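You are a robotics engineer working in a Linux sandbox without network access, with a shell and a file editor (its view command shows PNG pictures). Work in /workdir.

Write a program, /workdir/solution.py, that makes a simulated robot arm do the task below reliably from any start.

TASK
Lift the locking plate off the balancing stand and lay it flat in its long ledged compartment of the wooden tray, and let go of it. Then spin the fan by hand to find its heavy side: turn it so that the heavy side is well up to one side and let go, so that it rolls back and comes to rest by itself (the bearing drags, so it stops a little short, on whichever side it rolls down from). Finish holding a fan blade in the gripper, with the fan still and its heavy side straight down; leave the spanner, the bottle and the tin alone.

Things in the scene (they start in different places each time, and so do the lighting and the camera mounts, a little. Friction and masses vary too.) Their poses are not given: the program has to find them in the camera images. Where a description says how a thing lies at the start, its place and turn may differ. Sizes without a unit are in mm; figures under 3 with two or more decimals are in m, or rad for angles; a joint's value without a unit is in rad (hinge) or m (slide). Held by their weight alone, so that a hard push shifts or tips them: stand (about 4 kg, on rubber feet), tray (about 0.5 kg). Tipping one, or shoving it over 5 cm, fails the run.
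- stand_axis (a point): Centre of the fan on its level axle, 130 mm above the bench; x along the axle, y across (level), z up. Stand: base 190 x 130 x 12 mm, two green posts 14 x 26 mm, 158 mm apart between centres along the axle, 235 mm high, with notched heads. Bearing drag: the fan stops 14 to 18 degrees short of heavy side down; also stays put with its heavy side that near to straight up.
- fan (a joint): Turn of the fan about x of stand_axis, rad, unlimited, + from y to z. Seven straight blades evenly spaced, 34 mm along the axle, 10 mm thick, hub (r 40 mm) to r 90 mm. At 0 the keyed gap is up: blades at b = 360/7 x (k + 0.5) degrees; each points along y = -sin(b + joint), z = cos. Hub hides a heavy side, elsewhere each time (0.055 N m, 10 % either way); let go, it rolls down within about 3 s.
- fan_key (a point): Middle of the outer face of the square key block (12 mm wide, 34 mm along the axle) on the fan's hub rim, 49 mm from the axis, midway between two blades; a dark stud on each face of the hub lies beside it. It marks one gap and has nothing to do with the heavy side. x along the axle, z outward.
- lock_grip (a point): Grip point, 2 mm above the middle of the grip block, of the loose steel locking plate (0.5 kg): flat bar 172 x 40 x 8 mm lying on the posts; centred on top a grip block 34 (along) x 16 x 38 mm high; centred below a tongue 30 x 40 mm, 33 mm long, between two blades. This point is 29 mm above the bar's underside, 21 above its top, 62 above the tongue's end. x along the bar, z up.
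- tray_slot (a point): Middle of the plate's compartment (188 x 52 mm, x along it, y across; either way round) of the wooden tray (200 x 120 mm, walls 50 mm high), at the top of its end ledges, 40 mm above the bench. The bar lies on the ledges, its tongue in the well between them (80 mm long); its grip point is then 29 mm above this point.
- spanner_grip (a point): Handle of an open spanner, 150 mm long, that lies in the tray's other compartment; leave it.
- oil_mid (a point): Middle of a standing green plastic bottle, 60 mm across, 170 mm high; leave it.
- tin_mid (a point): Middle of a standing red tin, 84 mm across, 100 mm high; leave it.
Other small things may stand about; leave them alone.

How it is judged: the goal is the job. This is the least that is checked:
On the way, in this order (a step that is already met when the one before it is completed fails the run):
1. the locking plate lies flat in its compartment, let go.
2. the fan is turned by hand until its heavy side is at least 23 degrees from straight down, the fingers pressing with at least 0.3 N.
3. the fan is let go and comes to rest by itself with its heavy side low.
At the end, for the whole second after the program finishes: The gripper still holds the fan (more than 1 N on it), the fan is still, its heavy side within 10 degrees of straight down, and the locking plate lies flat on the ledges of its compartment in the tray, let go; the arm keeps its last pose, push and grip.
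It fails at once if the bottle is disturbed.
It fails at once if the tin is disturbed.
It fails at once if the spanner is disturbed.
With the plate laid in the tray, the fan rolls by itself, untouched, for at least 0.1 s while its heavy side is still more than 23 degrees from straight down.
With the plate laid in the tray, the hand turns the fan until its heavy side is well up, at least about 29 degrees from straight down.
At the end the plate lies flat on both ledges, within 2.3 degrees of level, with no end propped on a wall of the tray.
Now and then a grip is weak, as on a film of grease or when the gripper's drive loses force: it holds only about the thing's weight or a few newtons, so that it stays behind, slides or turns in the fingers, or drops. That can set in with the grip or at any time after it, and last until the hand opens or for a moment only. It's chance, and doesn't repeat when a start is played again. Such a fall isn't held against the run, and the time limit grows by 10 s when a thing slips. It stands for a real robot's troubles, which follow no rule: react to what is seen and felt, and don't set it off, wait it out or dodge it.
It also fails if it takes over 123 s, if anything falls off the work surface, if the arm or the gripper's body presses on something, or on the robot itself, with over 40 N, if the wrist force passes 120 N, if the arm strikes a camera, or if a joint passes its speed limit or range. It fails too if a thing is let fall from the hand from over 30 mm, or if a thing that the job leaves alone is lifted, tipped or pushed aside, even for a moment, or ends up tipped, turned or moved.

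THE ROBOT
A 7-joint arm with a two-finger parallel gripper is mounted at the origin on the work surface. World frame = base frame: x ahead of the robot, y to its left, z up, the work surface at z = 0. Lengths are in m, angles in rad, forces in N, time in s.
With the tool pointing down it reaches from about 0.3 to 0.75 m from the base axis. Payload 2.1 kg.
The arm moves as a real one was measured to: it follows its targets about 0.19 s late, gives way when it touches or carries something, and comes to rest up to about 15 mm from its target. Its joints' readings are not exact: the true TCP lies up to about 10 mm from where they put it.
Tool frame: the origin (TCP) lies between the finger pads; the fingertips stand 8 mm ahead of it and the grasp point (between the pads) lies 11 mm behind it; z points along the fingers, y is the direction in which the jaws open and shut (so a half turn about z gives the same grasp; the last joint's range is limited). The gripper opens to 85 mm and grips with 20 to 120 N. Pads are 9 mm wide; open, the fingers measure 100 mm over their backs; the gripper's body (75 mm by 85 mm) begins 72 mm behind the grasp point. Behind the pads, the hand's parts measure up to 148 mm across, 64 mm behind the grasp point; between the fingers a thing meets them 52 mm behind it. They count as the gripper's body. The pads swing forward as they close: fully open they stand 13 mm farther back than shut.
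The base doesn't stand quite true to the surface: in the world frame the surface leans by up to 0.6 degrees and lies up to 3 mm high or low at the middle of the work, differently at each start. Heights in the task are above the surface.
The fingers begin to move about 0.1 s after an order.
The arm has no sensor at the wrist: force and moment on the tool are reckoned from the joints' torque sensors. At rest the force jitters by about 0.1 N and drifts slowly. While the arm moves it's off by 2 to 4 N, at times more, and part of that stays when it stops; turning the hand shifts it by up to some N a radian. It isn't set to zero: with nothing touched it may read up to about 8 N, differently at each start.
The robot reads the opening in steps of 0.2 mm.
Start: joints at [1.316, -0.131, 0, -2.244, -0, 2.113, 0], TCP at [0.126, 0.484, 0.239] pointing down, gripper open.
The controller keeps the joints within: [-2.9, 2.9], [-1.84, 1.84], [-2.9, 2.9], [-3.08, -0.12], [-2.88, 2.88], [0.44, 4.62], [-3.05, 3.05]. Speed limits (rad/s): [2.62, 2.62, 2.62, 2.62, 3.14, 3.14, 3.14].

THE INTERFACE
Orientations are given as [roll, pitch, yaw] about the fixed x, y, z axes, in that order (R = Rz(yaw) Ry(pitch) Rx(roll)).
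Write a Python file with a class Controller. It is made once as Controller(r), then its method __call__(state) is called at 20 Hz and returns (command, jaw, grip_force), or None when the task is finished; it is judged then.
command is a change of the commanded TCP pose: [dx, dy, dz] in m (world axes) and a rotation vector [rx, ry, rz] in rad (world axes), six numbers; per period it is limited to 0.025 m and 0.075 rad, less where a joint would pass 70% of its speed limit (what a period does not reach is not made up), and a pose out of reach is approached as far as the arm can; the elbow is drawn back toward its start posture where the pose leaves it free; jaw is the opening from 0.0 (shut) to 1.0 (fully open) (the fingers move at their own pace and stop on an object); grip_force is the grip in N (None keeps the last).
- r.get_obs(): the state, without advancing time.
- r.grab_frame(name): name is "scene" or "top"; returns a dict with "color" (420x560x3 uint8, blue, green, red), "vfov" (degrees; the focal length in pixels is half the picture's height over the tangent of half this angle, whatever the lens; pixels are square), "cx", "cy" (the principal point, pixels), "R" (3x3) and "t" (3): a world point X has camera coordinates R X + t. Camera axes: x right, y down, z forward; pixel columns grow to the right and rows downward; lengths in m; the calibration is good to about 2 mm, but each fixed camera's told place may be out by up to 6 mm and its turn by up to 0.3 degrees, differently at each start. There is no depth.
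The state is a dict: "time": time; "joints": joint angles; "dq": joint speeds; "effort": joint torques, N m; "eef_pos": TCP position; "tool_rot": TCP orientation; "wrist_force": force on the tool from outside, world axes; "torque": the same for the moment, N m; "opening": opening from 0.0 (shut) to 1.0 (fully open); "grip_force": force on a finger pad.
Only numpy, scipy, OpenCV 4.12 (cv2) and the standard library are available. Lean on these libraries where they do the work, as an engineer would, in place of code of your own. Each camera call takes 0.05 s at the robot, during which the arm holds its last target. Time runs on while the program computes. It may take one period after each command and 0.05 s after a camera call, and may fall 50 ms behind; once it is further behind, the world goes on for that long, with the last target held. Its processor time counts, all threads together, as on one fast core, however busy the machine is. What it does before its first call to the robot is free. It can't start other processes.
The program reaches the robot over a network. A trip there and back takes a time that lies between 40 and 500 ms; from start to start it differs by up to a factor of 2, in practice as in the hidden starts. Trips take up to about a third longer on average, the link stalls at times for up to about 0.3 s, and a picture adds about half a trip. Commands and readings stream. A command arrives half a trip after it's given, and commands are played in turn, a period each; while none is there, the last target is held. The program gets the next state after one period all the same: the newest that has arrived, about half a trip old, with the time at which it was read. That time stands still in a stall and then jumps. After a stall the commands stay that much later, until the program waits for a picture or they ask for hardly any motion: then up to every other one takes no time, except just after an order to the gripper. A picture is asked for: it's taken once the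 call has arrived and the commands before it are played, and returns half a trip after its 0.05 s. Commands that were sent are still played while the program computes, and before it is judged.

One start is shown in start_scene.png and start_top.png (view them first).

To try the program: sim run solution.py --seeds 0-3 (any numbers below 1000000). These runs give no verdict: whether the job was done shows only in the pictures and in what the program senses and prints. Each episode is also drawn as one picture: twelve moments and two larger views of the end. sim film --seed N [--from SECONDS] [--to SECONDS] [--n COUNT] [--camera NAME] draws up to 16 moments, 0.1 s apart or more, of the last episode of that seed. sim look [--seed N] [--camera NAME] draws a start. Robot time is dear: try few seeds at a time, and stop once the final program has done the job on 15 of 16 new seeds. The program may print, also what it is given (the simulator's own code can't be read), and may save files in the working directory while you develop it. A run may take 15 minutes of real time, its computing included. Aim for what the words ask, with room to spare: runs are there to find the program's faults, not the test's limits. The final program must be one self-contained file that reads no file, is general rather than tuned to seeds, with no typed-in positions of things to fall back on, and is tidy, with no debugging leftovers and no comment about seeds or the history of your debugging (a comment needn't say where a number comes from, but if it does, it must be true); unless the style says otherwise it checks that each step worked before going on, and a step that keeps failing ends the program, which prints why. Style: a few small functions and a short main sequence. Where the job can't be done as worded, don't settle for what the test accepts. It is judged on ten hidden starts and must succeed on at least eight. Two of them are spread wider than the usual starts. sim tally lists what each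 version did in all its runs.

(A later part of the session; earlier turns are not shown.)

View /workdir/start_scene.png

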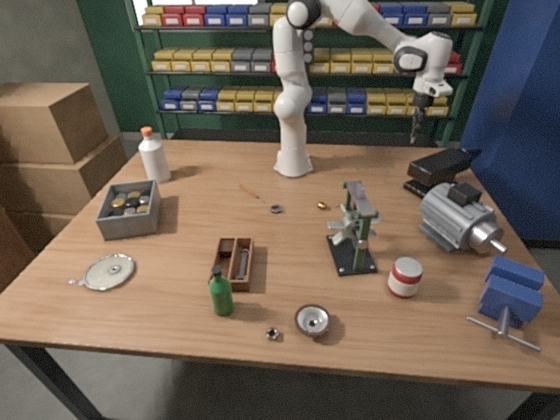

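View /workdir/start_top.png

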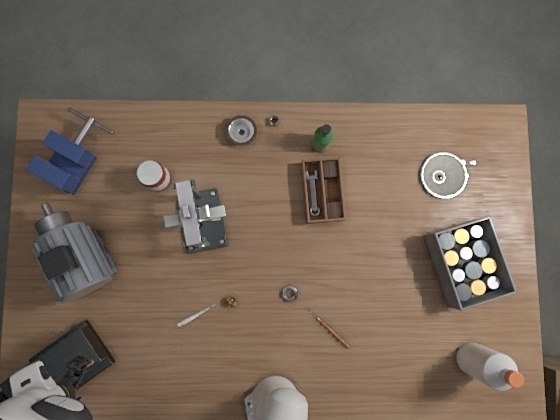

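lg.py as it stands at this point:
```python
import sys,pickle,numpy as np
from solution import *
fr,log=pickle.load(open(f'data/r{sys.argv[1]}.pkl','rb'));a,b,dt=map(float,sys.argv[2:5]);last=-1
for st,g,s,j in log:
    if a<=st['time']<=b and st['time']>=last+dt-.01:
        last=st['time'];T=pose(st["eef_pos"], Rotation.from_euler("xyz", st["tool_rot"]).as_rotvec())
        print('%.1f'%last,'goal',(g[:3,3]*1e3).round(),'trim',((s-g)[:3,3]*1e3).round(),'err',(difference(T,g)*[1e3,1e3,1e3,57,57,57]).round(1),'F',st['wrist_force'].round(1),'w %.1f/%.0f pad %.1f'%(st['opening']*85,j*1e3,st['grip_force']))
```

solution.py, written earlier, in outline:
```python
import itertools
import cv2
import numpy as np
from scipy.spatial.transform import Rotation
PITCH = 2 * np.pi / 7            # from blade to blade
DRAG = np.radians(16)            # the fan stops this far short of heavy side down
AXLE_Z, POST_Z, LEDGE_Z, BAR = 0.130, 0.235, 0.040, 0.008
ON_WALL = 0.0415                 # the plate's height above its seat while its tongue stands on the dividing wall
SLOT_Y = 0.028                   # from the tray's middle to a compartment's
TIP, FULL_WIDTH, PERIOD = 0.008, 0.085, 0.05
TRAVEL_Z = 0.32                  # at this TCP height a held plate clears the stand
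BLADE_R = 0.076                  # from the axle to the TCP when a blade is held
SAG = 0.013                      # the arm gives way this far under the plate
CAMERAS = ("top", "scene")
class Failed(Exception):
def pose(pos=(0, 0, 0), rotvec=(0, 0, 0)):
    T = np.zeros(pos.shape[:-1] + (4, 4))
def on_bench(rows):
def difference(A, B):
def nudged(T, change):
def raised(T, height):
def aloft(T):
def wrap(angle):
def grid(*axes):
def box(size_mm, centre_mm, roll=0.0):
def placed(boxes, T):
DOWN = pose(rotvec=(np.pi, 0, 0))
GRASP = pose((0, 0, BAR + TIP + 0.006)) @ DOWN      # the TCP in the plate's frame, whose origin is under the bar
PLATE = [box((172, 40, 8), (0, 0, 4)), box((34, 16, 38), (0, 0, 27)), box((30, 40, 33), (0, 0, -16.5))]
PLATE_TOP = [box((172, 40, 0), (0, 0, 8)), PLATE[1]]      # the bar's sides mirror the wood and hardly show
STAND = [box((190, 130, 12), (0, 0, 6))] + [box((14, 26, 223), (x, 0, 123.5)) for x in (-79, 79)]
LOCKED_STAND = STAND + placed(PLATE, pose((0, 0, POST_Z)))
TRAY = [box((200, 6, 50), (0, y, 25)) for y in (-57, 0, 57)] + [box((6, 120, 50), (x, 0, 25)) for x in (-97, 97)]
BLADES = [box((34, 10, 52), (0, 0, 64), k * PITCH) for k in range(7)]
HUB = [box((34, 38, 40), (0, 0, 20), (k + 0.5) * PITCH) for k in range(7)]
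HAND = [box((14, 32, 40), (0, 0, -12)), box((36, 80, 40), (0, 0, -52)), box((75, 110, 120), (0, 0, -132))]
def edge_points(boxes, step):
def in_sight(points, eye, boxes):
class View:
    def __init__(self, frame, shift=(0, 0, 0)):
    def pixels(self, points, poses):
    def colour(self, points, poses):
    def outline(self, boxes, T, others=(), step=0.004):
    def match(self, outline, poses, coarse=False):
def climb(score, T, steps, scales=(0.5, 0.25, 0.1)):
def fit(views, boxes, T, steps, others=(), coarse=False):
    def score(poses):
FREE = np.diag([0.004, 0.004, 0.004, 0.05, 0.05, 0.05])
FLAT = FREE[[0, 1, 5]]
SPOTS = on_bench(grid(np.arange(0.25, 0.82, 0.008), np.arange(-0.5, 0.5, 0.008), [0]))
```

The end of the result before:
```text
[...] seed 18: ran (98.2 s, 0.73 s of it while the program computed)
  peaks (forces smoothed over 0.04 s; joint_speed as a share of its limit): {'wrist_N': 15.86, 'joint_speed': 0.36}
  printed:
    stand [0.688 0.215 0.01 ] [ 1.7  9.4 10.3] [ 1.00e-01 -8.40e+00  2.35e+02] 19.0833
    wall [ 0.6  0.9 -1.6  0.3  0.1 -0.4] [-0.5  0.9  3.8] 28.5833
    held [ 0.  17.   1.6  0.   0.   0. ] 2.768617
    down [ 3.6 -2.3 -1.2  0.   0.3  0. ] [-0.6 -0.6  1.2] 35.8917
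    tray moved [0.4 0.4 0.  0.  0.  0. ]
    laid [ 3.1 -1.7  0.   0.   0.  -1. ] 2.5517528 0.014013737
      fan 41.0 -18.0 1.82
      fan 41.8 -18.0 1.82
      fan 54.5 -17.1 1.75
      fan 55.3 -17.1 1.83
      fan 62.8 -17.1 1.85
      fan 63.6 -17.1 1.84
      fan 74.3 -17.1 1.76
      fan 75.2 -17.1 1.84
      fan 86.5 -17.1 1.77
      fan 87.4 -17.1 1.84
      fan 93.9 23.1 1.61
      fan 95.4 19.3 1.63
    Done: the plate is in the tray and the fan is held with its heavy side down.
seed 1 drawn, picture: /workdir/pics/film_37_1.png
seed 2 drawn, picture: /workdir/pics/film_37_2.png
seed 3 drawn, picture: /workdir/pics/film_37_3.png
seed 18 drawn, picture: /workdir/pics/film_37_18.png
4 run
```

```bash
cd /workdir; python3 lg.py 18 11.5 23 .14 | cut -c1-140;echo; python3 lg.py 2 30 36 .2|cut -c1-130; echo; python3 lg.py 18 42 63 .4|cut -c1-140
```

```text
11.5 goal [686. 205. 279.] trim [0. 0. 0.] err [ 0.5  3.8 -5.5  1.2 -0.1  0.7] F [-2.5 -3.4  0.2] w 54.4/43 pad 0.0
11.7 goal [686. 205. 279.] trim [0. 0. 0.] err [ 0.5  3.8 -5.5  1.2 -0.1  0.7] F [-2.5 -3.5  0.3] w 51.0/40 pad 0.0
11.8 goal [686. 205. 279.] trim [0. 0. 0.] err [ 0.5  3.8 -5.6  1.2 -0.1  0.7] F [-2.5 -3.4  0.3] w 48.2/37 pad 0.0
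12.0 goal [686. 205. 279.] trim [0. 0. 0.] err [ 0.4  3.8 -5.6  1.2 -0.1  0.7] F [-2.5 -3.5  0.2] w 44.2/33 pad 0.0
12.2 goal [686. 205. 279.] trim [0. 0. 0.] err [ 0.5  3.8 -5.6  1.2 -0.1  0.7] F [-2.6 -3.5  0.2] w 41.1/30 pad 0.0
12.3 goal [686. 205. 279.] trim [0. 0. 0.] err [ 0.6  3.7 -5.4  1.2 -0.2  0.7] F [-0.5 -2.8  1.2] w 38.4/70 pad 0.3
12.4 goal [686. 205. 279.] trim [0. 0. 0.] err [ 0.7  3.6 -5.1  1.2 -0.2  0.7] F [-2.4 -3.   0.8] w 36.0/70 pad 0.1
12.6 goal [686. 205. 279.] trim [0. 0. 0.] err [ 0.9  3.5 -4.8  1.2 -0.2  0.7] F [-3.6 -3.3 -0.2] w 33.1/70 pad 20.1
12.8 goal [686. 205. 279.] trim [0. 0. 0.] err [ 0.9  3.5 -4.8  1.2 -0.2  0.7] F [-2.5 -2.9 -0.2] w 34.4/70 pad 0.3
12.9 goal [686. 205. 279.] trim [0. 0. 0.] err [ 0.6  3.7 -4.9  1.2 -0.1  0.8] F [-2.6 -3.1  1. ] w 58.8/70 pad 0.0
13.1 goal [686. 205. 279.] trim [0. 0. 0.] err [ 0.5  3.8 -4.9  1.2 -0.2  2.5] F [-2.5 -3.3  0.5] w 69.9/70 pad 0.0
13.2 goal [686. 205. 279.] trim [0. 0. 0.] err [ 0.4  3.7 -4.9  1.2 -0.2  7.8] F [-2.6 -3.4  0.7] w 69.9/70 pad 0.0
13.5 goal [686. 206. 279.] trim [0. 0. 0.] err [ 0.2  3.7 -4.9  1.2 -0.3 16.1] F [-2.8 -3.3  0.9] w 69.9/70 pad 0.0
13.6 goal [686. 206. 279.] trim [0. 0. 0.] err [ 0.   3.6 -4.9  1.2 -0.4 22.7] F [-3.  -3.5  0.8] w 69.9/70 pad 0.0
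13.9 goal [687. 206. 279.] trim [0. 0. 0.] err [-0.3  3.4 -4.9  1.1 -0.5 32. ] F [-2.9 -3.2  0.1] w 69.9/70 pad 0.0
14.0 goal [687. 206. 279.] trim [0. 0. 0.] err [-0.2  2.6 -4.9  1.1 -0.5 36.2] F [-2.1 -3.1 -0.1] w 69.9/70 pad 0.0
14.2 goal [687. 206. 279.] trim [0. 0. 0.] err [ 0.3 -0.1 -4.8  0.8 -0.5 38.1] F [-1.7 -3.4  0.7] w 69.9/70 pad 0.0
14.3 goal [687. 206. 279.] trim [0. 0. 0.] err [ 0.7 -2.  -4.7  0.3 -0.5 38.6] F [-1.6 -3.1  0.2] w 69.9/70 pad 0.0
14.5 goal [687. 206. 279.] trim [0. 0. 0.] err [ 0.8 -3.1 -4.4 -0.1 -0.5 37.4] F [-1.8 -2.1 -0.3] w 69.9/70 pad 0.0
14.6 goal [688. 206. 279.] trim [0. 0. 0.] err [ 0.9 -4.3 -4.1 -0.6 -0.5 34.6] F [-2.  -0.8  0.2] w 69.9/70 pad 0.0
14.8 goal [688. 206. 279.] trim [0. 0. 0.] err [ 0.8 -4.7 -3.8 -0.7 -0.5 30.7] F [-1.9 -1.1 -1.2] w 69.9/70 pad 0.0
14.9 goal [688. 206. 279.] trim [0. 0. 0.] err [ 0.7 -5.1 -3.5 -0.7 -0.6 24.4] F [-2.  -1.4 -0.4] w 69.9/70 pad 0.0
15.1 goal [688. 206. 279.] trim [0. 0. 0.] err [ 0.6 -5.3 -3.2 -0.7 -0.6 15.2] F [-2.4 -1.1  0.3] w 69.9/54 pad 0.0
15.3 goal [688. 206. 279.] trim [0. 0. 0.] err [ 0.6 -5.4 -3.  -0.6 -0.7  9.1] F [-1.4 -1.4 -0.3] w 69.9/54 pad 0.0
15.4 goal [688. 206. 279.] trim [0. 0. 0.] err [ 0.6 -5.4 -3.  -0.6 -0.7  4.8] F [-1.4 -1.6 -0.9] w 69.9/54 pad 0.0
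15.6 goal [688. 206. 279.] trim [0. 0. 0.] err [ 0.6 -5.4 -3.  -0.6 -0.7  2.4] F [-1.6 -1.4 -0. ] w 69.9/54 pad 0.0
15.8 goal [688. 206. 279.] trim [0. 0. 0.] err [ 0.6 -5.4 -3.  -0.6 -0.7  1.2] F [-1.6 -1.1  0.2] w 53.9/54 pad 0.0
15.9 goal [688. 206. 279.] trim [0. 0. 0.] err [ 0.5 -5.2 -3.  -0.6 -0.7  1. ] F [-1.6 -1.3  0.4] w 53.9/54 pad 0.0
16.1 goal [688. 206. 279.] trim [0. 0. 0.] err [ 0.1 -3.8 -3.1 -0.5 -0.7  0.9] F [-1.1 -1.9  0.9] w 53.9/54 pad 0.0
16.2 goal [688. 206. 279.] trim [0. 0. 0.] err [-0.4 -2.3 -3.3 -0.4 -0.6  0.9] F [-0.6 -2.1  1.1] w 53.9/54 pad 0.0
16.4 goal [688. 206. 279.] trim [0. 0. 0.] err [-0.6 -1.7 -3.4 -0.2 -0.6  0.9] F [-0.7 -2.5  1.1] w 53.9/54 pad 0.0
16.5 goal [688. 206. 279.] trim [0. 0. 0.] err [-0.7 -1.5 -3.7 -0.  -0.5  0.9] F [-0.8 -2.7  1. ] w 53.9/54 pad 0.0
16.7 goal [688. 206. 279.] trim [0. 0. 0.] err [-0.8 -1.1 -3.8  0.1 -0.4  0.8] F [-0.8 -2.9  1.2] w 53.9/54 pad 0.0
16.8 goal [688. 206. 279.] trim [0. 0. 0.] err [-1.  -0.5 -4.   0.3 -0.4  0.8] F [-0.6 -3.   1.1] w 53.9/51 pad 0.0
17.0 goal [688. 206. 279.] trim [0. 0. 0.] err [-1.2  0.1 -4.1  0.4 -0.3  0.8] F [-0.6 -3.1  1.2] w 53.9/48 pad 0.0
17.1 goal [688. 206. 279.] trim [0. 0. 0.] err [-1.3  0.7 -4.1  0.6 -0.3  0.8] F [-0.4 -2.9  1.5] w 53.9/45 pad 0.0
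17.3 goal [688. 206. 279.] trim [0. 0. 0.] err [-1.4  1.1 -4.2  0.7 -0.2  0.8] F [-0.5 -2.9  1.4] w 52.2/42 pad 0.0
17.4 goal [688. 206. 279.] trim [0. 0. 0.] err [-1.5  1.5 -4.2  0.8 -0.2  0.7] F [-0.4 -3.   1.3] w 49.1/39 pad 0.0
17.6 goal [688. 206. 279.] trim [0. 0. 0.] err [-1.6  1.9 -4.2  0.9 -0.2  0.7] F [-0.4 -2.9  1.5] w 46.2/36 pad 0.0
17.7 goal [688. 206. 279.] trim [0. 0. 0.] err [-1.6  2.1 -4.2  1.  -0.2  0.7] F [-0.3 -3.1  1.5] w 43.3/33 pad 0.0
17.9 goal [688. 206. 279.] trim [0. 0. 0.] err [-1.6  2.2 -4.2  1.  -0.1  0.7] F [-0.2 -3.1  1.6] w 40.2/30 pad 0.0
18.0 goal [688. 206. 279.] trim [0. 0. 0.] err [-1.6  2.2 -4.2  1.  -0.1  0.7] F [-0.3 -3.   1.5] w 37.3/27 pad 0.0
18.2 goal [688. 206. 279.] trim [0. 0. 0.] err [-1.6  2.2 -4.3  1.  -0.1  0.7] F [-0.3 -3.1  1.6] w 34.2/24 pad 0.0
18.3 goal [688. 206. 279.] trim [0. 0. 0.] err [-1.6  2.2 -4.3  1.  -0.1  0.7] F [-0.3 -3.1  1.6] w 31.3/21 pad 0.0
18.5 goal [688. 206. 279.] trim [0. 0. 0.] err [-1.4  1.7 -4.1  0.9 -0.2  0.7] F [-0.1 -3.6  2. ] w 28.4/54 pad 0.5
18.6 goal [688. 206. 279.] trim [0. 0. 0.] err [-0.9  0.5 -3.9  0.8 -0.2  0.7] F [-0.5 -2.5  1.5] w 26.0/54 pad 0.1
18.8 goal [688. 206. 279.] trim [0. 0. 0.] err [-0.5 -0.6 -3.8  0.8 -0.3  0.7] F [-0.6 -2.6  1.3] w 23.1/54 pad 0.3
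18.9 goal [688. 206. 279.] trim [0. 0. 0.] err [-0.1 -1.6 -3.7  0.7 -0.3  0.6] F [-0.2 -3.3  2.3] w 19.5/54 pad 1.4
19.1 goal [688. 206. 279.] trim [0. 0. 0.] err [-0.6 -0.1 -3.3  0.8 -0.3  0.7] F [-0.5 -1.7  1.5] w 37.3/36 pad 0.0
19.2 goal [688. 206. 273.] trim [0. 0. 0.] err [-1.1  1.8  2.2  0.9 -0.2  0.7] F [-0.4 -2.   1.7] w 53.9/36 pad 0.0
19.4 goal [688. 206. 268.] trim [0. 0. 0.] err [-1.2  2.1  7.8  0.9 -0.2  0.7] F [-0.3 -2.3  1.7] w 53.9/36 pad 0.0
19.6 goal [688. 206. 267.] trim [0. 0. 0.] err [-1.1  1.9  8.2  0.9 -0.2  0.7] F [-0.3 -2.4  1.5] w 53.9/36 pad 0.0
19.7 goal [688. 206. 267.] trim [0. 0. 0.] err [-1.2  1.9  7.8  1.  -0.2  0.7] F [-0.4 -2.4  1.9] w 36.0/36 pad 0.0
19.9 goal [688. 206. 267.] trim [0. 0. 0.] err [-1.5  1.9  4.2  0.9  0.1  0.7] F [-0.5 -1.8  2.7] w 36.0/36 pad 0.0
20.0 goal [688. 206. 267.] trim [0. 0. 0.] err [-1.8  1.9  0.5  0.8  0.4  0.7] F [ 0.1 -1.5  2.4] w 36.0/36 pad 0.0
20.2 goal [688. 206. 267.] trim [0. 0. 0.] err [-2.   1.8 -1.1  0.8  0.5  0.7] F [ 0.2 -1.7  2.9] w 36.0/0 pad 0.0
20.4 goal [688. 206. 267.] trim [0. 0. 0.] err [-2.   1.8 -1.1  0.8  0.5  0.7] F [ 0.3 -1.8  2.7] w 36.0/0 pad 0.0
20.5 goal [688. 206. 267.] trim [0. 0. 0.] err [-2.   1.8 -1.1  0.8  0.5  0.7] F [ 0.2 -1.7  2.8] w 36.0/0 pad 0.0
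20.7 goal [688. 206. 267.] trim [0. 0. 0.] err [-1.8  1.2 -1.1  0.7  0.5  0.7] F [ 0.9 -3.   3.9] w 25.1/0 pad 1.0
20.8 goal [688. 206. 267.] trim [0. 0. 0.] err [-0.9 -1.1 -0.5  0.5  0.4  0.6] F [ 0.2 -1.5  1.3] w 12.9/0 pad 99.6
21.0 goal [688. 206. 267.] trim [0. 0. 0.] err [-1.  -1.  -0.5  0.5  0.4  0.6] F [ 0.1 -1.9  2.4] w 12.9/0 pad 99.5
21.1 goal [688. 206. 274.] trim [ 0.  0. 13.] err [-0.9 -1.1 -7.1  0.5  0.4  0.6] F [ 0.2 -1.9  2.5] w 12.9/0 pad 99.5
21.3 goal [688. 206. 290.] trim [ 0.  0. 13.] err [ -1.   -1.  -23.7   0.5   0.4   0.6] F [ 0.2 -1.9  2.4] w 12.9/0 pad 99.5
21.4 goal [688. 206. 309.] trim [ 0.  0. 13.] err [ -0.8  -0.9 -41.4   0.5   0.3   0.6] F [ 0.3 -2.2 -3.4] w 12.9/0 pad 98.8
21.6 goal [688. 206. 319.] trim [ 0.  0. 13.] err [ -1.5  -0.8 -48.    0.5   0.5   0.7] F [ 0.6 -2.6 -5.9] w 12.9/0 pad 98.7
21.7 goal [688. 206. 320.] trim [ 0.  0. 13.] err [ -2.3  -0.9 -36.8   0.4   0.6   0.7] F [ 0.2 -1.9 -5.2] w 12.9/0 pad 98.7
21.9 goal [688. 206. 320.] trim [ 0.  0. 13.] err [ -4.1   0.5 -19.5   0.5   0.6   0.8] F [ 0.5 -1.7 -5. ] w 12.9/0 pad 98.7
22.0 goal [687. 204. 320.] trim [ 0.  0. 13.] err [-4.8  3.7 -2.6  0.6  0.5  0.9] F [-0.3 -2.  -4.6] w 12.9/0 pad 98.8
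22.2 goal [684. 191. 320.] trim [ 0.  0. 13.] err [-1.6 16.3  5.   0.6  0.3  1.1] F [-0.2 -2.  -5. ] w 12.9/0 pad 98.9
22.3 goal [680. 168. 320.] trim [ 0.  0. 13.] err [ 4.2 39.2  3.1  0.6  0.4  1.5] F [-0.5 -2.4 -4.4] w 12.9/0 pad 98.9
22.5 goal [673. 136. 320.] trim [ 0.  0. 13.] err [11.4 70.6 -0.   0.6  0.6  2. ] F [-0.4 -1.6 -4. ] w 12.9/0 pad 98.7
22.6 goal [661.  81. 320.] trim [ 0.  0. 13.] err [ 25.1 117.2  -0.4   0.5   0.6   2.2] F [-0.1 -0.2 -4.5] w 12.9/0 pad 98.8
22.8 goal [655.  50. 320.] trim [ 0.  0. 13.] err [ 31.9 130.7  -1.6   0.5   1.    1.7] F [-0.2 -0.2 -5.2] w 12.9/0 pad 98.8
23.0 goal [641. -17. 320.] trim [ 0.  0. 13.] err [ 43.7 156.5  -1.4   0.4   1.1   1.8] F [-0.5 -0.2 -4.3] w 12.9/0 pad 98.8

30.3 goal [ 599. -182.   98.] trim [ 2. -2. 15.] err [ 2.   2.4 12.6  1.3  0.2 -0.2] F [-3.7 -1.3  2.7] w 12.7/0 pad 100.0
30.6 goal [ 599. -182.  124.] trim [ 2. -2. 15.] err [  2.    2.5 -14.    1.3   0.2  -0.2] F [-3.7 -1.3  2.7] w 12.7/0 pad 100.0
30.9 goal [ 587. -208.  124.] trim [ 2. -2. 15.] err [ 15.1  28.  -11.8   1.1  -0.   -0.1] F [-1.2 -2.5 -9.1] w 12.7/0 pad 98.9
31.1 goal [ 587. -208.  124.] trim [ 2. -2. 15.] err [17.5 27.1 -4.4  1.  -0.7 -0.1] F [-1.1 -2.6 -9.4] w 12.7/0 pad 98.8
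31.4 goal [ 587. -208.  124.] trim [ 2. -2. 15.] err [15.5 19.7 -1.3  0.9 -0.8 -0.4] F [ 0.2  0.1 -9.2] w 12.7/0 pad 98.8
31.6 goal [ 587. -208.  124.] trim [ 2. -2. 15.] err [ 9.4  1.7 -1.4  0.9 -0.8 -0.7] F [-0.9 -0.8 -9.9] w 12.7/0 pad 98.8
31.8 goal [ 587. -208.  124.] trim [ 2. -2. 15.] err [ 7.6 -3.1 -1.2  0.9 -0.8 -0.8] F [-0.8 -0.2 -9.2] w 12.7/0 pad 98.8
32.0 goal [ 587. -208.  123.] trim [ 0. -1. 15.] err [ 8.4 -0.9  0.3  1.  -0.8 -0.6] F [-1.4 -0.9 -9.3] w 12.7/0 pad 98.8
32.2 goal [ 587. -208.  120.] trim [-2. -1. 15.] err [ 8.5 -0.5  3.2  1.  -0.8 -0.5] F [-1.4 -1.1 -9.5] w 12.7/0 pad 98.8
32.4 goal [ 587. -208.  114.] trim [-4. -1. 15.] err [ 8.5 -0.5  8.8  0.9 -0.8 -0.4] F [-1.5 -1.2 -9.5] w 12.7/0 pad 98.8
32.6 goal [ 587. -208.  109.] trim [-6. -1. 15.] err [ 7.9 -0.3 13.9  0.8 -0.7 -0.3] F [-1.5 -1.5 -9.1] w 12.7/0 pad 98.8
32.8 goal [ 587. -208.  102.] trim [-7. -1. 15.] err [ 5.1  0.3 17.8  0.8 -0.3 -0.2] F [-0.8 -1.3 -8.5] w 12.7/0 pad 99.0
33.0 goal [ 587. -208.   93.] trim [-8. -1. 15.] err [ 0.8  1.3 22.6  0.9  0.2 -0.1] F [-0.6 -1.1 -7.7] w 12.7/0 pad 99.0
33.2 goal [ 587. -208.   86.] trim [-8. -2. 15.] err [-3.5  2.3 25.6  1.   0.7 -0. ] F [-1.2 -1.8 -7.8] w 12.7/0 pad 99.0
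33.5 goal [ 587. -208.   79.] trim [-6. -2. 15.] err [-6.7  2.8 27.3  0.9  0.8  0. ] F [-1.4 -1.5 -8. ] w 12.7/0 pad 99.0
33.7 goal [ 587. -208.   73.] trim [-5. -3. 15.] err [-9.1  3.2 29.2  0.8  0.8  0.1] F [-1.7 -1.7 -7.6] w 12.7/0 pad 99.0
33.9 goal [ 587. -208.   67.] trim [-3. -4. 15.] err [-10.2   3.3  29.1   0.7   0.7   0.2] F [-1.9 -1.8 -7.2] w 12.7/0 pad 99.0
34.1 goal [ 587. -208.   62.] trim [ 0. -5. 15.] err [-9.7  2.8 26.1  0.5  0.6  0.2] F [-1.1 -1.9 -7.9] w 12.7/0 pad 98.9
34.3 goal [ 587. -208.   59.] trim [ 2. -5. 15.] err [-8.7  2.3 22.4  0.4  0.5  0.3] F [-1.1 -2.  -8.2] w 12.7/0 pad 98.9
34.6 goal [ 587. -208.   57.] trim [ 5. -6. 15.] err [-7.7  2.  18.8  0.3  0.4  0.3] F [-1.2 -1.9 -3.1] w 12.7/0 pad 99.6
34.8 goal [ 587. -208.   57.] trim [ 5. -6. 15.] err [-7.7  2.  18.8  0.3  0.4  0.4] F [-1.7 -1.7 -3.1] w 12.7/0 pad 99.6
35.0 goal [ 587. -208.   57.] trim [ 5. -6. 15.] err [-7.5  2.  18.4  0.3  0.4  0.4] F [-2.3 -1.9 -1.5] w 12.7/0 pad 99.8
35.2 goal [ 587. -208.   57.] trim [ 5. -6. 15.] err [-7.4  2.  18.2  0.3  0.5  0.4] F [-3.  -1.5 -0.8] w 12.7/0 pad 99.8
35.9 goal [ 587. -208.   63.] trim [ 5. -6. 15.] err [-6.4  1.7 12.2  0.2  0.4  0.5] F [-2.7 -1.8 -1.4] w 12.7/0 pad 99.8

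42.2 goal [688. 214. 318.] trim [ 5. -7.  0.] err [ 2.8 -6.8 -1.1 -0.8 -0.7  1.6] F [-1.2 -2.7 -1.1] w 34.0/50 pad 0.0
42.6 goal [696. 192. 282.] trim [ 5. -7.  0.] err [ -4.8  13.6  34.5 -10.9  -3.2   1.7] F [-1.1 -2.  -0.8] w 49.9/50 pad 0.0
43.0 goal [701. 179. 260.] trim [ 5. -7.  0.] err [ -3.    9.9  33.  -11.4  -2.3   0.9] F [-1.4 -0.1  1.4] w 49.9/50 pad 0.0
43.4 goal [701. 179. 260.] trim [ 5. -7.  0.] err [  5.  -18.4  -2.4  -3.3   0.1   0.5] F [ 0.1 -2.5  1.6] w 49.9/50 pad 0.0
43.8 goal [701. 179. 260.] trim [ 3. -4.  1.] err [  4.3 -13.2  -3.2  -2.4   0.1   0.9] F [ 0.6 -3.5  0.7] w 49.9/50 pad 0.0
44.2 goal [701. 179. 260.] trim [1. 3. 3.] err [  4.3 -12.8  -3.1  -2.3   0.2   0.8] F [ 0.7 -3.5  0.6] w 49.9/50 pad 0.0
44.6 goal [701. 179. 260.] trim [1. 3. 3.] err [ 5.7 -1.9 -3.2 -0.4 -0.   0.4] F [-0.5 -2.8  1.3] w 49.9/50 pad 0.0
45.1 goal [701. 179. 260.] trim [-3.  4.  5.] err [ 5.5 -1.2 -2.8 -0.2 -0.   0.3] F [-0.8 -2.4  1.3] w 49.9/50 pad 0.0
45.5 goal [701. 179. 260.] trim [-3.  4.  5.] err [ 2.1  0.8 -0.2  0.1 -0.1  0.2] F [ 0.1 -1.9  0.1] w 49.9/50 pad 0.0
45.9 goal [700. 181. 254.] trim [-3.  4.  5.] err [ 1.5 -0.7  6.3  0.1 -0.   0.2] F [ 0.2 -1.7  0.2] w 49.9/50 pad 0.0
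46.3 goal [697. 190. 222.] trim [-3.  4.  5.] err [ 5.  -9.6 36.2  0.1 -0.   0.1] F [-0.1 -1.4  1.6] w 49.9/50 pad 0.0
46.7 goal [695. 194. 213.] trim [-3.  4.  5.] err [ 3.7 -6.  18.8  0.1  0.  -0.1] F [-0.4 -2.2  2.1] w 49.9/50 pad 0.0
47.1 goal [695. 194. 213.] trim [-3.  4.  5.] err [-0.2 -0.9 -0.3  0.   0.2 -0.1] F [ 0.3 -1.5  1.9] w 49.9/0 pad 0.0
47.5 goal [695. 194. 213.] trim [-3.  4.  5.] err [-0.  -0.4 -0.3  0.1  0.2 -0.1] F [-0.  -1.7  1.4] w 39.1/0 pad 0.0
47.9 goal [695. 194. 213.] trim [-3.  4.  5.] err [ 2.1 -5.6 -0.7  0.3  0.1 -0.3] F [ 0.5 -2.8  0.1] w 10.2/0 pad 18.8
48.3 goal [691. 205. 216.] trim [-3.  4.  5.] err [  6.1 -16.5  -3.2   8.6   3.1  -0.3] F [ 0.1 -3.3  0.3] w 10.2/0 pad 18.8
48.7 goal [683. 227. 215.] trim [-3.  4.  5.] err [ 11.9 -31.8  -1.4  20.8   7.6   0.7] F [-0.5 -8.   0.5] w 10.2/0 pad 20.7
49.1 goal [674. 251. 206.] trim [-3.  4.  5.] err [ 12.3 -32.5   7.2  23.2   9.1   0.5] F [ 3.9 -8.8 -1.7] w 10.2/0 pad 21.1
49.5 goal [669. 266. 194.] trim [-3.  4.  5.] err [  8.8 -23.8   9.8  18.9   6.4   0.8] F [ 7.6 -8.4 -3. ] w 10.2/0 pad 18.7
50.0 goal [667. 269. 189.] trim [-3.  4.  5.] err [  5.7 -14.8   4.    9.2   2.5   1. ] F [ 9.5 -8.3 -2.5] w 9.3/0 pad 19.0
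50.4 goal [667. 269. 189.] trim [-3.  4.  5.] err [ 3.6 -8.6 -3.1  2.1  0.2  0.7] F [ 6.2 -7.4 -1.5] w 9.3/0 pad 19.1
50.8 goal [666. 272. 191.] trim [-3.  4.  5.] err [  5.  -11.7  -4.6   1.3  -0.1   0.7] F [ 4.8 -6.9 -2.8] w 9.1/24 pad 19.4
51.2 goal [651. 308. 224.] trim [-3.  4.  5.] err [ 15.9 -37.  -31.1   0.9  -0.6   1.2] F [ 1.4 -4.9 -1. ] w 24.0/24 pad 0.3
51.7 goal [656. 295. 233.] trim [-3.  4.  5.] err [-7.   9.1 -8.7 -5.3 -4.   0.3] F [-0.1 -3.  -1.3] w 24.0/24 pad 0.0
52.1 goal [669. 262. 255.] trim [-3.  4.  5.] err [-19.4  42.5 -25.7 -19.7  -8.7  -0.7] F [-1.7 -1.8 -1.7] w 24.0/24 pad 0.0
52.5 goal [682. 228. 277.] trim [-3.  4.  5.] err [ -7.6  44.8 -26.9 -22.9  -9.6  -1.3] F [-0.9 -1.7 -1.4] w 24.0/24 pad 0.0
52.9 goal [688. 215. 286.] trim [-3.  4.  5.] err [ -2.4  16.  -10.4 -11.7  -4.7  -1.2] F [-1.3 -3.2 -1.2] w 24.0/24 pad 0.0
53.3 goal [688. 215. 286.] trim [-3.  4.  5.] err [ 3.9 -4.7 -0.7 -1.3 -1.5 -0.9] F [-1.  -2.1  0.4] w 24.0/24 pad 0.0
53.7 goal [688. 215. 286.] trim [-3.  4.  5.] err [ 2.   1.7 -1.2 -0.1 -1.1 -0.3] F [-0.8 -3.8 -0. ] w 24.0/24 pad 0.0
54.1 goal [688. 215. 286.] trim [-3.  4.  5.] err [ 1.7  2.4 -1.6  0.3 -0.9 -0.3] F [-0.9 -4.3  0.2] w 24.0/24 pad 0.0
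55.0 goal [688. 215. 286.] trim [-3.  4.  5.] err [ 1.   4.6 -1.5  1.  -0.7 -0.2] F [-0.8 -4.3  0.4] w 24.0/24 pad 0.0
55.7 goal [688. 213. 285.] trim [-3.  4.  5.] err [ 0.2  7.  -0.3  0.4 -0.9 -0.1] F [-1.  -4.7  0.4] w 24.0/50 pad 0.0
56.1 goal [698. 187. 266.] trim [-3.  4.  5.] err [ -9.2  32.4  19.2 -11.6  -5.3  -0.4] F [-1.5 -3.3  0.3] w 43.5/50 pad 0.0
56.5 goal [700. 180. 261.] trim [-3.  4.  5.] err [-4.8  9.3 12.8 -5.6 -3.1 -0.8] F [-0.7 -1.7  2.6] w 49.9/50 pad 0.0
57.0 goal [700. 180. 261.] trim [-3.  4.  5.] err [-2.7 -4.  -1.7 -0.4 -1.  -0.5] F [-0.9 -3.4  0.8] w 49.9/50 pad 0.0
57.4 goal [700. 180. 261.] trim [-3.  4.  5.] err [-3.6  1.4 -0.3  0.1 -1.  -0.1] F [-0.4 -4.4  0.8] w 49.9/50 pad 0.0
57.8 goal [700. 180. 261.] trim [-3.  4.  5.] err [-3.7  2.1  0.4  0.5 -1.  -0.1] F [-0.2 -4.6  0.6] w 49.9/50 pad 0.0
58.2 goal [698. 185. 243.] trim [-3.  4.  5.] err [-2.1 -1.9 18.5  0.8 -1.  -0.1] F [-0.1 -4.3  0.5] w 49.9/50 pad 0.0
58.6 goal [695. 193. 214.] trim [-3.  4.  5.] err [-0.3 -7.4 43.8  1.  -0.6  0.1] F [-0.2 -3.8  2.1] w 49.9/50 pad 0.0
59.1 goal [695. 194. 213.] trim [-3.  4.  5.] err [-2.9  1.4 11.2  1.2  0.1 -0. ] F [-0.7 -3.1  1.4] w 49.9/50 pad 0.0
59.5 goal [695. 194. 213.] trim [-3.  4.  5.] err [-3.8  3.8  4.1  1.3  0.2 -0.1] F [-1.1 -3.1  1.4] w 49.9/0 pad 0.0
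59.9 goal [695. 194. 213.] trim [-3.  4.  5.] err [-3.8  4.2  4.2  1.3  0.2 -0. ] F [-0.9 -3.5  1.2] w 49.9/0 pad 0.0
60.3 goal [695. 194. 213.] trim [-3.  4.  5.] err [-2.3  0.9  4.1  1.2  0.  -0.2] F [-0.5 -4.2  0.6] w 12.2/24 pad 18.1
60.7 goal [697. 186. 239.] trim [-3.  4.  5.] err [ -3.5   7.3 -22.2   1.2  -0.   -0.4] F [-0.6 -3.5 -0.3] w 11.8/24 pad 18.0
61.1 goal [698. 180. 267.] trim [-3.  4.  5.] err [ -5.9  17.8 -48.8   2.2   0.3  -0. ] F [-0.7 -2.8  0.2] w 24.0/24 pad 0.0
61.6 goal [690. 208. 282.] trim [-3.  4.  5.] err [  8.3 -22.  -23.3  14.7   3.7   0.1] F [-1.  -0.8 -0.5] w 24.0/24 pad 0.0
62.0 goal [688. 215. 286.] trim [-3.  4.  5.] err [  3.7 -14.4 -13.9  10.7   3.4   1. ] F [ 0.2 -2.8 -0. ] w 24.0/24 pad 0.0
62.4 goal [688. 215. 286.] trim [-3.  4.  5.] err [-6.3 16.5  1.4  2.7  0.4  1.3] F [-0.6 -1.3  1.5] w 24.0/24 pad 0.0
```

```bash
cd /workdir; python3 - <<'E'
import pickle,glob,numpy as np
from solution import *
for n in sorted(glob.glob('data/r[0-9]*.pkl')):
    fr,log=pickle.load(open(n,'rb'));L=[l[0] for l in log]
    i0=next(i for i,l in enumerate(log) if l[3]<.0695 and l[0]['time']>6)
    i=next(i for i in range(i0,len(L)) if L[i]['grip_force']>.15)
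    ax=Rotation.from_euler('xyz',L[i]['tool_rot']).as_matrix()[:,1];f0=np.mean([l['wrist_force'] for l in L[i-5:i-1]],0)
    print(n[5:-4],' | '.join('%.1f p%.1f f%.1f d%.1f'%(l['opening']*85,l['grip_force'],(l['wrist_force']-f0)@ax,(l['eef_pos']-L[i-1]['eef_pos'])@ax*1e3) for l in L[i-1:i+7]))
E
```

```text
r0 50.2 p0.0 f0.0 d0.0 | 49.1 p0.4 f0.8 d0.0 | 48.4 p0.6 f2.1 d0.2 | 47.3 p0.6 f2.3 d0.5 | 46.4 p0.6 f2.2 d0.8 | 45.5 p1.5 f2.2 d0.9 | 44.6 p1.6 f2.4 d1.0 | 43.3 p0.6 f0.9 d1.3
r1 61.0 p0.0 f-0.0 d0.0 | 59.5 p1.0 f0.9 d0.0 | 58.6 p1.0 f0.7 d0.2 | 57.9 p0.0 f-0.1 d0.5 | 57.0 p0.1 f-0.1 d0.7 | 55.5 p1.1 f0.9 d0.9 | 54.6 p1.1 f1.0 d1.1 | 53.5 p1.2 f1.2 d1.2
r11 34.6 p0.0 f-0.0 d0.0 | 33.7 p6.1 f-0.3 d0.1 | 33.1 p20.8 f-0.8 d0.2 | 33.1 p20.4 f-0.1 d0.2 | 33.1 p20.4 f-0.1 d0.1 | 33.1 p20.4 f-0.1 d0.1 | 33.1 p20.4 f-0.1 d0.1 | 33.1 p20.4 f-0.2 d0.1
r16 36.2 p0.0 f0.0 d0.0 | 34.0 p0.7 f-0.3 d-0.1 | 33.3 p14.0 f0.3 d-0.0 | 33.1 p20.5 f-0.2 d-0.0 | 33.1 p20.4 f-0.1 d-0.1 | 33.1 p20.4 f-0.1 d-0.0 | 33.1 p20.4 f-0.0 d-0.1 | 33.1 p20.4 f-0.1 d-0.1
r18 41.1 p0.0 f-0.0 d0.0 | 40.2 p0.5 f1.4 d0.0 | 39.1 p0.2 f0.1 d0.0 | 38.4 p0.3 f2.2 d0.1 | 37.5 p1.1 f1.2 d0.1 | 37.1 p0.1 f0.2 d0.1 | 36.0 p0.1 f0.3 d0.2 | 34.2 p0.5 f0.4 d0.3
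r2 43.1 p0.1 f-0.2 d0.0 | 42.2 p0.3 f-0.3 d-0.3 | 41.1 p0.3 f-0.4 d-0.6 | 40.2 p0.4 f-0.6 d-0.8 | 39.3 p0.2 f-1.0 d-0.9 | 38.4 p0.2 f-0.9 d-1.1 | 37.1 p0.4 f-0.0 d-1.3 | 36.0 p0.5 f-0.7 d-1.4
r3 45.3 p0.0 f-0.0 d0.0 | 44.2 p0.3 f-0.4 d-0.0 | 43.3 p0.2 f-0.3 d-0.4 | 43.1 p0.1 f-0.3 d-0.5 | 41.9 p0.3 f-0.4 d-0.8 | 41.1 p0.4 f-0.5 d-1.0 | 40.2 p0.5 f-0.5 d-1.2 | 38.2 p0.1 f0.2 d-1.6
r4 58.4 p0.0 f0.0 d0.0 | 57.3 p0.7 f0.7 d0.0 | 56.4 p0.3 f1.8 d0.2 | 55.5 p1.3 f1.6 d0.3 | 55.0 p0.4 f-0.0 d0.4 | 54.2 p0.4 f-0.1 d0.6 | 53.0 p0.4 f0.2 d0.8 | 51.9 p0.4 f0.1 d0.9
r7 57.0 p0.0 f0.0 d0.0 | 56.6 p1.1 f0.9 d-0.0 | 56.6 p1.1 f0.9 d-0.0 | 56.6 p1.1 f0.9 d-0.0 | 56.6 p1.1 f0.9 d-0.0 | 56.6 p1.1 f0.9 d-0.0 | 51.0 p0.1 f0.5 d0.6 | 51.0 p0.3 f1.1 d0.6
r8 43.9 p0.0 f0.0 d0.0 | 43.3 p0.2 f-0.6 d-0.1 | 42.2 p0.0 f0.2 d-0.4 | 40.6 p1.5 f-1.6 d-0.8 | 39.5 p1.5 f-1.6 d-1.0 | 38.4 p0.1 f-0.1 d-1.3 | 37.3 p0.1 f-0.2 d-1.4 | 36.6 p1.6 f-1.8 d-1.4
```

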